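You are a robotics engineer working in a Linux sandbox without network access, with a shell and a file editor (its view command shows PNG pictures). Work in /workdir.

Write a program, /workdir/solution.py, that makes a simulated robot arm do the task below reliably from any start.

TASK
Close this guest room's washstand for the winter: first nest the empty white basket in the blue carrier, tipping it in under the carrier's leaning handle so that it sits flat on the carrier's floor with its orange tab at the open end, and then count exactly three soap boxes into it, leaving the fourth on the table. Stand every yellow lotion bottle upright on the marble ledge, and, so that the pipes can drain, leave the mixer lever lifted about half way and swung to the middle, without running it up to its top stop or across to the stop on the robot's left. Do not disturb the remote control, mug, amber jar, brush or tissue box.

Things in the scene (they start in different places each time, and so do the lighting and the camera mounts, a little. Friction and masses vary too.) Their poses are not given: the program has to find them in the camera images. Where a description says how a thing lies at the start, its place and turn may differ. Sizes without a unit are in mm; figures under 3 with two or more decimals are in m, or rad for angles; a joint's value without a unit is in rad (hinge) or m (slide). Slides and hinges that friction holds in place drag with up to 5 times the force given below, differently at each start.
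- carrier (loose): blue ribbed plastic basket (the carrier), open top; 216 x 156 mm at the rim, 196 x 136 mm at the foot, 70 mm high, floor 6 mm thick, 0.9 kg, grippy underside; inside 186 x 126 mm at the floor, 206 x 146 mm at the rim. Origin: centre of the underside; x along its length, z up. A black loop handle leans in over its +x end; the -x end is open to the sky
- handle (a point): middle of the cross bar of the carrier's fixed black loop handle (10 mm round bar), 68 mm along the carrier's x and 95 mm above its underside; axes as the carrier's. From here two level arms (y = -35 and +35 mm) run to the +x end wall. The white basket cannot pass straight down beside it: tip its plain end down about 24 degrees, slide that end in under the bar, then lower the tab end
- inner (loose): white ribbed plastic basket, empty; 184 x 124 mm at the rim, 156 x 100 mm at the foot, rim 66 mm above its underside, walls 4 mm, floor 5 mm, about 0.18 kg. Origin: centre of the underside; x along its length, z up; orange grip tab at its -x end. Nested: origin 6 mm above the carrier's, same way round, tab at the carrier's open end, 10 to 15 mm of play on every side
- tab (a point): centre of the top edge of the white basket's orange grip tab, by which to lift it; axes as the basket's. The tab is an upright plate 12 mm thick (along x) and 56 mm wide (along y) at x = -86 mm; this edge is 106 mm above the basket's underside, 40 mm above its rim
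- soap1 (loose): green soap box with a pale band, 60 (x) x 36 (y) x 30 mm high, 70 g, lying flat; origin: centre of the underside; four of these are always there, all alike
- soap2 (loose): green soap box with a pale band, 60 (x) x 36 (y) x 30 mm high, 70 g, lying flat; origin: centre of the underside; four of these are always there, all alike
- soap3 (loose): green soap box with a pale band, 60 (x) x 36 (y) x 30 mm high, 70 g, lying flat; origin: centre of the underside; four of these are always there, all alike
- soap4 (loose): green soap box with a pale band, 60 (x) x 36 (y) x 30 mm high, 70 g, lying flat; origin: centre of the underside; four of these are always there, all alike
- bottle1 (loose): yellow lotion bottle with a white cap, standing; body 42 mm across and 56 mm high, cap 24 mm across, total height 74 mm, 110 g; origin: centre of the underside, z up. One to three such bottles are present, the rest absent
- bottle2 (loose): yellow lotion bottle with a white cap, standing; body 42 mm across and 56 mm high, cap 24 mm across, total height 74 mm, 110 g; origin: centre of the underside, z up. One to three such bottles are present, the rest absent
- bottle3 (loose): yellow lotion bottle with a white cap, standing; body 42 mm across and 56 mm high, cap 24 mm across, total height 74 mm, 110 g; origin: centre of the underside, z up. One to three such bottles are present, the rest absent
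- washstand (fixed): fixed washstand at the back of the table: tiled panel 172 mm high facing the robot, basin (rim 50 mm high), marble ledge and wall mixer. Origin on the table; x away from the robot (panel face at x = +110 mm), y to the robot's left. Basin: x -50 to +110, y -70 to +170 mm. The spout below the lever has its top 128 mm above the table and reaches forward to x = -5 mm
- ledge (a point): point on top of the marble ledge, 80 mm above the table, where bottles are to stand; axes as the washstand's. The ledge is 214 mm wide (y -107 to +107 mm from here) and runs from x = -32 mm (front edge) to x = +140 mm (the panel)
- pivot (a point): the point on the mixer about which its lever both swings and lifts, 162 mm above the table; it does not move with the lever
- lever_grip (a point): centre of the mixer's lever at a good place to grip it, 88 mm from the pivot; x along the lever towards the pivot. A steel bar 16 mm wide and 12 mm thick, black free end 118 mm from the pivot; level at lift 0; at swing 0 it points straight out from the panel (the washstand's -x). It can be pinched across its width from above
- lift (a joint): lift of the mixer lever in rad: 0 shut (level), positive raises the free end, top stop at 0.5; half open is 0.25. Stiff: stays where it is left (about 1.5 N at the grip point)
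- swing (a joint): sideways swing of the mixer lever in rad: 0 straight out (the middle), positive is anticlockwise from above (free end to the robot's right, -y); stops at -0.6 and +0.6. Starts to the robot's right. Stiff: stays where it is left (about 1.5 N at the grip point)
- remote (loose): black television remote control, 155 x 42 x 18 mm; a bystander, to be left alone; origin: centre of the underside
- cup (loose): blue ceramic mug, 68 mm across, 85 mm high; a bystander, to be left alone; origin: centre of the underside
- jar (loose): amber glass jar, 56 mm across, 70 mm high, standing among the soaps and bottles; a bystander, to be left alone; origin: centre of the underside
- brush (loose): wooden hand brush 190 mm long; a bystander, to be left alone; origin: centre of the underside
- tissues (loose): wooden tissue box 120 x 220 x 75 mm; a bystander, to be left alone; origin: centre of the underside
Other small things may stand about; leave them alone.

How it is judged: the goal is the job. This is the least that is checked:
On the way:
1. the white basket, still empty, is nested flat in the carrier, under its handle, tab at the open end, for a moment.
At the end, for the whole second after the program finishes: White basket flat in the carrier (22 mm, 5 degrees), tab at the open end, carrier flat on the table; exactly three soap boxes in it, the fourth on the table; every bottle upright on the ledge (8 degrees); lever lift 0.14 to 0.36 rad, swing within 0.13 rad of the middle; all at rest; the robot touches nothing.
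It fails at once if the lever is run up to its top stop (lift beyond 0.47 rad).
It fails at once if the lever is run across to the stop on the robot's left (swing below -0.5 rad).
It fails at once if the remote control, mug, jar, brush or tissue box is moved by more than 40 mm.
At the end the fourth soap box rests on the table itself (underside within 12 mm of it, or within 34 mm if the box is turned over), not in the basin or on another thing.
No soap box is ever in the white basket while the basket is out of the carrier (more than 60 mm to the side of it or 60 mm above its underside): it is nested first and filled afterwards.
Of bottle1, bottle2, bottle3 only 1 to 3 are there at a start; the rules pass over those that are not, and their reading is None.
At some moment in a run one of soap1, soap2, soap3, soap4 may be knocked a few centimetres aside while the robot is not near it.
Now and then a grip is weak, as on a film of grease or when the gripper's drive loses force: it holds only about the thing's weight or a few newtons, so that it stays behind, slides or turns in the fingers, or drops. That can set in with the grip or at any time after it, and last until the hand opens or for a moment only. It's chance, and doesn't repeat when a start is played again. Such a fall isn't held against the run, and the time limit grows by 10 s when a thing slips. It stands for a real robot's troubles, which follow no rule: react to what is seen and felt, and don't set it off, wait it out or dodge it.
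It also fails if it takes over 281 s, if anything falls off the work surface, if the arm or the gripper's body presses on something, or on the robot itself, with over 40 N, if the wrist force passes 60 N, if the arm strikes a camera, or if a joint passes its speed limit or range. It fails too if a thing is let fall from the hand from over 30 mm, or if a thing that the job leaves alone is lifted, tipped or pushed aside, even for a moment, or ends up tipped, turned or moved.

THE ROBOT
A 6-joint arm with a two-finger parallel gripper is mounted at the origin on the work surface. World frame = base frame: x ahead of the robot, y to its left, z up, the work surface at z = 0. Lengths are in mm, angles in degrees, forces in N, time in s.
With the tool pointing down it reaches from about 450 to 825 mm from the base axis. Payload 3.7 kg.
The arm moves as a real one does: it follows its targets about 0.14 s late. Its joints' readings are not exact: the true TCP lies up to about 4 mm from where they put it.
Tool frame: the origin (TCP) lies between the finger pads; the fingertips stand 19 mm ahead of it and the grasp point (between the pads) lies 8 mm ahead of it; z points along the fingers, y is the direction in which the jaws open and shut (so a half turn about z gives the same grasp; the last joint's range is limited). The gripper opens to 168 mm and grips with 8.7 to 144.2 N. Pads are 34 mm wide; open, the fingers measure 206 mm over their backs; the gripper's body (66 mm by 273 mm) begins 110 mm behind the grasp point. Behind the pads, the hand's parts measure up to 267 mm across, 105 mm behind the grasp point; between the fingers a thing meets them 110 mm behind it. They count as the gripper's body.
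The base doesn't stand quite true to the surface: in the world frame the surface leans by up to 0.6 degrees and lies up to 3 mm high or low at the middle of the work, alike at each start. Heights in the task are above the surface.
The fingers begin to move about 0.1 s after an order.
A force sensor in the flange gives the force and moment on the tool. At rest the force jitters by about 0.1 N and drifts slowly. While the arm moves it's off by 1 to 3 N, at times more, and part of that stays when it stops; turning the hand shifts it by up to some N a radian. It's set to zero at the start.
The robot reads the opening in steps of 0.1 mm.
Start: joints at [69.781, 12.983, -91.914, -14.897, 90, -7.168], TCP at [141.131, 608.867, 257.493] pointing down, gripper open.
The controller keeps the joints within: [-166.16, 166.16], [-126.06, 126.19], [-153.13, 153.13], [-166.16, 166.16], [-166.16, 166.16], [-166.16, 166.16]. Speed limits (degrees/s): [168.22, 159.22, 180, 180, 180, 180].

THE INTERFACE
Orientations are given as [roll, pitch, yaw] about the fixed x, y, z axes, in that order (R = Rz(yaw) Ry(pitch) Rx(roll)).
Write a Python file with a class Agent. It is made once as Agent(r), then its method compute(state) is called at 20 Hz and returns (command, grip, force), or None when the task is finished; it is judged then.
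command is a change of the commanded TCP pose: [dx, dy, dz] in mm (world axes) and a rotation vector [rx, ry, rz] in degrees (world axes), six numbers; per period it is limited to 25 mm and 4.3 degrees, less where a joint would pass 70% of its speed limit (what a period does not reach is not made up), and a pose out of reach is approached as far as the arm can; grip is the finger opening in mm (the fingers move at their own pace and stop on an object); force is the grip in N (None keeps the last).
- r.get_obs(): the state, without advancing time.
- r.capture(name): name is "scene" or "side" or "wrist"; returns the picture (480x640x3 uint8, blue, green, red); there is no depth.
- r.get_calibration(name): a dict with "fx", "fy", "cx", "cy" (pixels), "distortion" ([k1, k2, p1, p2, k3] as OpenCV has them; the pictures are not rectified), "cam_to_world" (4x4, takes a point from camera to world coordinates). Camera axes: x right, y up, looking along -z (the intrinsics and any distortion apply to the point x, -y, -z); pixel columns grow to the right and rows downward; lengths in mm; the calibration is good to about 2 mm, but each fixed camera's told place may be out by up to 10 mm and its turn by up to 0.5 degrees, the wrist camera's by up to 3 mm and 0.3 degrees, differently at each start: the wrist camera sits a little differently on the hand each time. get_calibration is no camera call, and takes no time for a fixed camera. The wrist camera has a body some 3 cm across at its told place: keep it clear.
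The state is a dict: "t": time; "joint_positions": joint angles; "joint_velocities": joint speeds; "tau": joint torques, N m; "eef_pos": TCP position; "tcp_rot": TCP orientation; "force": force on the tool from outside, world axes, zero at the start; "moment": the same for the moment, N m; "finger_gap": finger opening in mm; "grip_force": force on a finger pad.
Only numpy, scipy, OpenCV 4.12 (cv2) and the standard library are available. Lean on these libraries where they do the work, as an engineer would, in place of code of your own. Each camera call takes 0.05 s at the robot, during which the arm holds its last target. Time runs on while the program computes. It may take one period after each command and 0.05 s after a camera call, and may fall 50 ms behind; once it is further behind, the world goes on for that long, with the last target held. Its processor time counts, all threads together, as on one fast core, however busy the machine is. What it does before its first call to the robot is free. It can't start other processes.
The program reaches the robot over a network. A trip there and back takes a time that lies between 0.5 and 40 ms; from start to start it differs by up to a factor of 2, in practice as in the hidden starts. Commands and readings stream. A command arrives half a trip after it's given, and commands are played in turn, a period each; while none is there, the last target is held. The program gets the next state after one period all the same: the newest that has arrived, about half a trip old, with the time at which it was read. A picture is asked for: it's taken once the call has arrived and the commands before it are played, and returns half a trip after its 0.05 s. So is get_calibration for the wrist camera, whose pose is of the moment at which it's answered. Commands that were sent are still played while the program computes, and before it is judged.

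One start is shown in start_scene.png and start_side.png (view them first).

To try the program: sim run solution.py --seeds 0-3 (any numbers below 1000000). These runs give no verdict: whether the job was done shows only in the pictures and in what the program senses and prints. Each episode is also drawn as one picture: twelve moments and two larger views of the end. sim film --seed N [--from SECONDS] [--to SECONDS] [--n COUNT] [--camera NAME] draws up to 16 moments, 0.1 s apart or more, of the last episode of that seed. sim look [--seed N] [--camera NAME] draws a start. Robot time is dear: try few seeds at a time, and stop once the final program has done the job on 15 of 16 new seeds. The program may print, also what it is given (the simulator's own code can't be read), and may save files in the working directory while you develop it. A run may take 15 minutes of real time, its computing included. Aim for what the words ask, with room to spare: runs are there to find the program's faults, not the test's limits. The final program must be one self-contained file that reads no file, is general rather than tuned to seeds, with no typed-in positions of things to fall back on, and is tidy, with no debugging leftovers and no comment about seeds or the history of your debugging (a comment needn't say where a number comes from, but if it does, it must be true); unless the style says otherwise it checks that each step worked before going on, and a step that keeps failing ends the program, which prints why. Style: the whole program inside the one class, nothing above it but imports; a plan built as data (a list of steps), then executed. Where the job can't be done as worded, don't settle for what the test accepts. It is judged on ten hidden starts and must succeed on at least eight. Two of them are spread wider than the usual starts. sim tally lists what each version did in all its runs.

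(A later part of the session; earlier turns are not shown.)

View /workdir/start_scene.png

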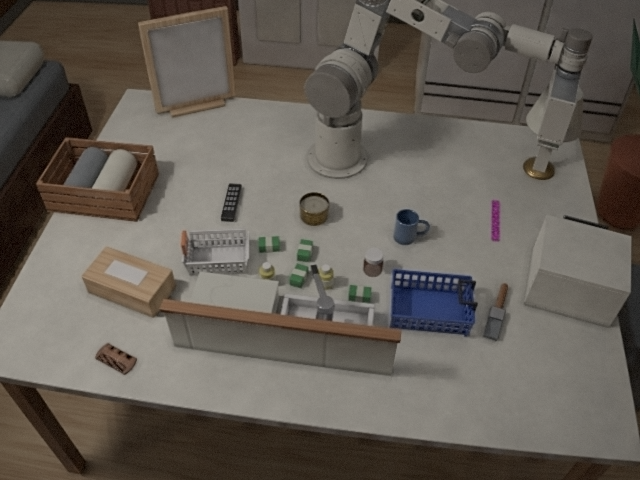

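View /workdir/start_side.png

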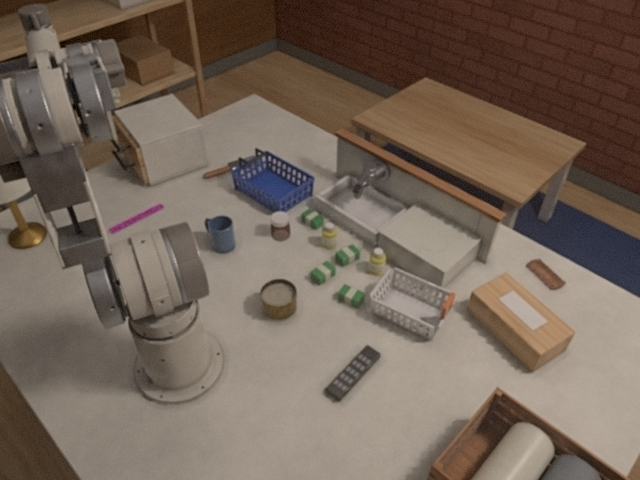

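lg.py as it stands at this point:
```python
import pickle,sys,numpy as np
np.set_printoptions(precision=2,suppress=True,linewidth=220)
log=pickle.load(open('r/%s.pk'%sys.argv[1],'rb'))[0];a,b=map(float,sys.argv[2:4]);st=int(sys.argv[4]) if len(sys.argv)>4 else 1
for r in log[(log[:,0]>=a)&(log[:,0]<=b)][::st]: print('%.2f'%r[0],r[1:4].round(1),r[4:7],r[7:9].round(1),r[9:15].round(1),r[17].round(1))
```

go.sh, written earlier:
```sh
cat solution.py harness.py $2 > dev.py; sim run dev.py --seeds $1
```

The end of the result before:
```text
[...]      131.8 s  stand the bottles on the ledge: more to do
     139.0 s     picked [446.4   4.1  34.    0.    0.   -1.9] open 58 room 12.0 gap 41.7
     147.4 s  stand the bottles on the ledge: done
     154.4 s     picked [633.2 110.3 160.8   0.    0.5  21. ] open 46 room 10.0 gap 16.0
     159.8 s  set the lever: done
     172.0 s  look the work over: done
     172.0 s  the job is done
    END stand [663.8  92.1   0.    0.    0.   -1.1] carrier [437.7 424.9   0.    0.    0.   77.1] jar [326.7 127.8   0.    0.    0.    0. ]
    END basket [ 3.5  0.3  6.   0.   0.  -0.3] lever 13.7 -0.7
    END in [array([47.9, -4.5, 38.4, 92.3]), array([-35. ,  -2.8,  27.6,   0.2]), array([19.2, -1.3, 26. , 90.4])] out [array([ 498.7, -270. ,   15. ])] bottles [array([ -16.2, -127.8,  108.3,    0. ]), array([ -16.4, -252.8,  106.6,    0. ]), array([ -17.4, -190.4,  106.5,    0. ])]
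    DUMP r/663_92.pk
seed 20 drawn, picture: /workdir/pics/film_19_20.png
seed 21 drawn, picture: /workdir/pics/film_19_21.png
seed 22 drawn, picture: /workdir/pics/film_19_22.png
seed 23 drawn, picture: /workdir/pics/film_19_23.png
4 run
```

```bash
cd /workdir; python3 lg.py 655_77 45.2 46.6;echo; python3 lg.py 655_77 56.4 57.5; echo;python3 lg.py 655_77 67.3 68.1
cat > short.py <<'E'
class Agent(Agent):
    def make_plan(s): return super().make_plan()[:1]
E
bash go.sh 20 short.py; ls -t r|head -1
```

View /workdir/pics/film_19_20.png

```text
45.20 [-0.3 -1.8  0.1] [ 0.03 -0.06  0.04] [52.  0.] [439.3 -65.7  17.5   0.3   0.4  20.8] 21.0
45.25 [ 0.4 -1.7  0.1] [ 0.01 -0.09  0.04] [52.  0.] [439.7 -65.9  18.    0.2   0.3  20.8] 21.0
45.30 [ 0.3 -1.4  0.1] [-0.   -0.09  0.04] [50.9  0. ] [440.1 -66.   18.5   0.2   0.3  20.8] 21.0
45.35 [ 0.1 -1.3  0.1] [ 0.   -0.09  0.03] [45.6  0. ] [440.3 -66.1  18.9   0.2   0.2  20.8] 21.0
45.40 [ 0.1 -1.9  0.3] [-0.12 -0.08  0.03] [38.7  0.1] [440.4 -66.1  19.1   0.1   0.2  20.8] 21.0
45.45 [ 0.2 -0.8 -0.5] [ 0.01 -0.09  0.03] [36.  14.9] [440.5 -66.1  19.1   0.1   0.2  20.8] 21.0
45.50 [-0.  -0.7 -0.7] [ 0.01 -0.09  0.03] [36.  14.9] [440.5 -66.1  19.1   0.1   0.2  20.8] 21.0
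45.55 [-0.  -0.9 -0.7] [ 0.   -0.08  0.03] [36.  14.9] [440.5 -66.1  19.1   0.1   0.2  20.8] 21.0
45.60 [-0.1 -0.9 -0.6] [ 0.01 -0.09  0.03] [36.  14.9] [440.5 -66.1  19.1   0.1   0.2  20.8] 22.2
45.65 [-0.1 -0.6 -0.7] [-0.   -0.09  0.03] [36.  14.9] [440.5 -66.1  19.1   0.1   0.2  20.8] 26.7
45.70 [ 0.  -0.7 -0.9] [ 0.01 -0.1   0.03] [35.9  7. ] [440.5 -66.1  19.1   0.1   0.2  20.8] 26.7
45.75 [ 2.1 -1.5  0.4] [-0.09 -0.27  0.03] [36.   6.1] [440.1 -66.   19.1   0.2   0.2  20.8] 26.7
45.80 [ 0.3 -0.5 -1.8] [0.05 0.03 0.04] [36.  6.] [438.8 -65.5  19.4   0.3   0.4  20.8] 26.7
45.85 [ 0.4 -0.3 -1.3] [0.05 0.03 0.03] [37.1  0. ] [438.8 -65.5  21.5   0.3   0.4  20.8] 26.7
45.90 [ 1.5 -0.1  0.2] [-0.   -0.09  0.03] [42.3  0. ] [440.1 -66.   24.1   0.2   0.2  20.8] 26.7
45.95 [-0.  -0.4  1.5] [-0.02 -0.14  0.03] [46.  0.] [441.1 -66.3  25.7   0.    0.1  20.8] 26.7
46.00 [ 0.5 -0.6  0.1] [ 0.   -0.13  0.03] [47.2  0. ] [441.2 -66.3  26.    0.    0.1  20.8] 26.7
46.05 [-0.1 -0.4 -0.4] [ 0.02 -0.07  0.02] [47.7  0. ] [440.9 -66.2  25.6   0.1   0.1  20.8] 26.7
46.10 [ 0.1 -0.9  0.2] [ 0.02 -0.07  0.03] [47.8  0. ] [440.6 -66.1  25.2   0.1   0.2  20.8] 26.7
46.15 [ 0.2 -0.5 -0.1] [ 0.02 -0.07  0.03] [47.8  0. ] [440.3 -66.   24.8   0.2   0.2  20.8] 26.7
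46.20 [ 0.2 -0.5 -0.2] [ 0.01 -0.07  0.03] [47.8  0. ] [440.2 -66.   24.5   0.2   0.2  20.8] 28.6
46.25 [ 0.2 -0.7  0. ] [ 0.01 -0.07  0.03] [48.  0.] [440.1 -66.   24.4   0.2   0.2  20.8] 34.2
46.30 [ 0.6 -0.7  0.3] [-0.01 -0.13  0.03] [48.  0.] [440.  -65.9  24.3   0.2   0.3  20.8] 41.7
46.35 [ 1.2 -1.1 -0.6] [-0.01 -0.14  0.04] [48.  0.] [439.3 -65.7  24.1   0.3   0.4  20.8] 49.2
46.40 [-0.3 -0.8 -2.8] [ 0.02 -0.08  0.03] [48.  0.] [437.8 -65.2  24.9   0.5   0.6  20.8] 56.7
46.45 [-1.1 -0.9 -2.9] [ 0.03 -0.04  0.04] [48.  0.] [436.7 -64.8  28.4   0.6   0.8  20.8] 64.2
46.50 [-1.4 -0.6 -2.3] [ 0.03 -0.05  0.03] [48.  0.] [436.9 -64.9  34.9   0.6   0.8  20.8] 71.7
46.55 [ 0.3 -2.  -0. ] [-0.   -0.11  0.02] [48.  0.] [438.  -65.2  43.4   0.5   0.6  20.8] 79.2
46.60 [ 0.3 -1.4  0.4] [-0.01 -0.12  0.02] [48.  0.] [439.2 -65.6  52.4   0.3   0.4  20.8] 86.7

56.42 [ 0.1 -0.9  0.7] [ 0.01 -0.09  0.03] [50.9  0. ] [437.3 -64.6  18.7   0.2   0.2  21. ] 21.0
56.48 [ 0.1 -0.8  0.3] [ 0.   -0.09  0.03] [45.6  0. ] [437.6 -64.6  19.    0.1   0.2  21. ] 21.0
56.52 [-0.1 -1.   0.1] [ 0.01 -0.09  0.04] [38.7  0. ] [437.7 -64.7  19.2   0.1   0.2  21. ] 21.0
56.58 [ 0.1 -1.3 -0.6] [-0.01 -0.1   0.04] [35.9 15. ] [437.7 -64.7  19.2   0.1   0.2  21. ] 21.0
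56.62 [ 0.  -0.9 -0.3] [ 0.03 -0.08  0.03] [35.9 15. ] [437.7 -64.7  19.2   0.1   0.2  21. ] 21.0
56.67 [-0.2 -1.2 -0.3] [ 0.03 -0.08  0.03] [35.9 15. ] [437.7 -64.7  19.2   0.1   0.2  21. ] 21.0
56.73 [-0.1 -1.  -0.4] [ 0.03 -0.08  0.04] [35.9  8.5] [437.7 -64.7  19.2   0.1   0.2  21. ] 22.2
56.77 [-0.2 -0.8 -0.5] [ 0.02 -0.08  0.04] [36.   4.1] [437.7 -64.7  19.2   0.1   0.2  21. ] 22.2
56.83 [-0.1 -0.7 -0.9] [ 0.02 -0.09  0.04] [36.   3.8] [437.7 -64.7  19.2   0.1   0.2  21. ] 22.2
56.88 [ 0.1 -0.8 -0.5] [-0.   -0.11  0.03] [36.   3.8] [437.6 -64.6  19.3   0.1   0.2  21. ] 22.2
56.92 [-0.3 -0.7 -0.4] [ 0.02 -0.05  0.03] [37.1  0. ] [437.4 -64.5  19.5   0.2   0.2  21. ] 22.2
56.98 [ 0.  -0.7 -0.1] [ 0.01 -0.07  0.03] [42.3  0. ] [437.5 -64.6  19.9   0.2   0.2  21. ] 22.2
57.02 [ 0.3 -0.9 -0.2] [ 0.01 -0.08  0.03] [46.  0.] [437.6 -64.6  20.2   0.1   0.2  21. ] 22.2
57.08 [ 0.5 -1.   0.2] [ 0.   -0.08  0.02] [47.4  0. ] [437.5 -64.6  20.2   0.1   0.2  21. ] 22.2
57.12 [ 0.2 -1.   0.1] [ 0.   -0.07  0.02] [47.8  0. ] [437.4 -64.6  20.2   0.2   0.2  21. ] 22.2
57.17 [ 0.1 -0.7 -0.1] [ 0.01 -0.07  0.03] [48.  0.] [437.4 -64.6  20.1   0.2   0.2  21. ] 22.2
57.23 [ 0.3 -0.7 -0.2] [ 0.01 -0.08  0.02] [48.  0.] [437.4 -64.5  20.1   0.2   0.2  21. ] 22.2
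57.27 [ 0.2 -0.8  0.1] [ 0.01 -0.07  0.03] [48.  0.] [437.4 -64.5  20.1   0.2   0.2  21. ] 24.1
57.33 [ 0.3 -0.9 -0.1] [ 0.   -0.08  0.03] [48.1  0. ] [437.3 -64.5  20.1   0.2   0.2  21. ] 29.7
57.38 [ 0.8 -1.   0.2] [-0.01 -0.13  0.02] [48.1  0. ] [437.2 -64.5  20.    0.2   0.2  21. ] 37.2
57.42 [ 0.6 -1.1 -0.9] [-0.   -0.14  0.03] [48.1  0. ] [436.4 -64.2  19.8   0.3   0.4  21. ] 44.7
57.48 [ 1.  -1.1 -2.1] [ 0.02 -0.07  0.03] [48.1  0. ] [435.  -63.7  20.7   0.5   0.6  21. ] 52.2

67.33 [ 0.1 -1.2  0.3] [ 0.   -0.09  0.03] [45.6  0. ] [436.7 -63.7  19.    0.2   0.2  21.2] 21.0
67.38 [ 0.4 -1.2  0.6] [ 0.01 -0.07  0.03] [38.7  0. ] [436.8 -63.7  19.2   0.1   0.2  21.2] 21.0
67.42 [ 0.4 -1.1 -0.1] [-0.01 -0.08  0.03] [35.9 15. ] [436.8 -63.7  19.2   0.1   0.2  21.2] 21.0
67.47 [ 0.2 -0.9 -0.2] [ 0.01 -0.07  0.03] [35.9 15. ] [436.8 -63.8  19.2   0.1   0.2  21.2] 21.0
67.53 [ 0.2 -1.  -0. ] [ 0.02 -0.06  0.03] [35.9 15. ] [436.8 -63.7  19.2   0.1   0.2  21.2] 21.0
67.58 [ 0.2 -0.8  0. ] [ 0.02 -0.07  0.03] [35.9 15. ] [436.8 -63.7  19.2   0.1   0.2  21.2] 22.2
67.62 [ 0.2 -1.  -0.1] [ 0.02 -0.06  0.03] [35.9 15. ] [436.8 -63.7  19.2   0.1   0.2  21.2] 26.7
67.67 [ 0.2 -0.8 -0.6] [ 0.03 -0.07  0.03] [35.9 15. ] [436.8 -63.7  19.2   0.1   0.2  21.2] 34.5
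67.72 [ 2.  -1.4  1.8] [-0.1  -0.37  0.03] [35.9 15. ] [436.5 -63.6  19.2   0.2   0.2  21.2] 43.5
67.78 [ 0.4 -1.4 -3.1] [-0.01 -0.13  0.03] [35.9 15. ] [434.8 -63.1  19.5   0.4   0.5  21.2] 52.5
67.83 [-0.1 -1.5 -4.1] [ 0.04 -0.01  0.04] [35.9 15. ] [432.8 -62.4  21.9   0.6   0.8  21.2] 61.5
67.88 [ 1.  -1.1 -4. ] [ 0.04 -0.    0.03] [35.9 15. ] [432.1 -62.2  27.7   0.7   0.9  21.2] 70.5
67.92 [ 1.6 -0.2 -3.3] [ 0.01 -0.08  0.02] [35.9 15. ] [432.9 -62.4  36.6   0.6   0.8  21.2] 79.5
67.97 [ 1.5  1.2 -1.3] [-0.01 -0.13  0.04] [35.9 15. ] [434.3 -62.9  47.1   0.4   0.6  21.2] 88.5
68.03 [0.5 0.2 0.1] [-0.   -0.14  0.03] [35.9 15. ] [435.6 -63.3  57.6   0.3   0.4  21.2] 97.5
68.08 [ 0.8 -0.4  0.6] [-0.   -0.12  0.03] [35.9 15. ] [436.3 -63.5  67.7   0.2   0.2  21.2] 106.5
seed 20: ran (17.77 s, 4.19 s of it while the program computed)
  peaks (forces smoothed over 0.04 s; joint_speed as a share of its limit): {'wrist_N': 3.51, 'joint_speed': 0.45}
  printed:
      12.2 s  survey the table: done
      12.2 s  the job is done
    END stand [672.6  -4.1   0.    0.    0.   -1.8] carrier [492.8 324.5   0.    0.    0.   91.3] jar [532.   38.7   0.    0.    0.    0. ]
    END basket [-767.2 -419.9  115.8  -17.6  -15.4 -110.5] lever -0.3 23.1
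    END in [] out [array([524.1, -39.5,  15. ]), array([534. , 132.8,  15. ]), array([444.9,  14.1,  15. ]), array([ 421.9, -128.2,   15. ])] bottles [array([-171.3, -191.8,   28. ,    0. ])]
    DUMP r/672_-4.pk
seed 20 drawn, picture: /workdir/pics/film_20_20.png
1 run
672_-4.pk
```

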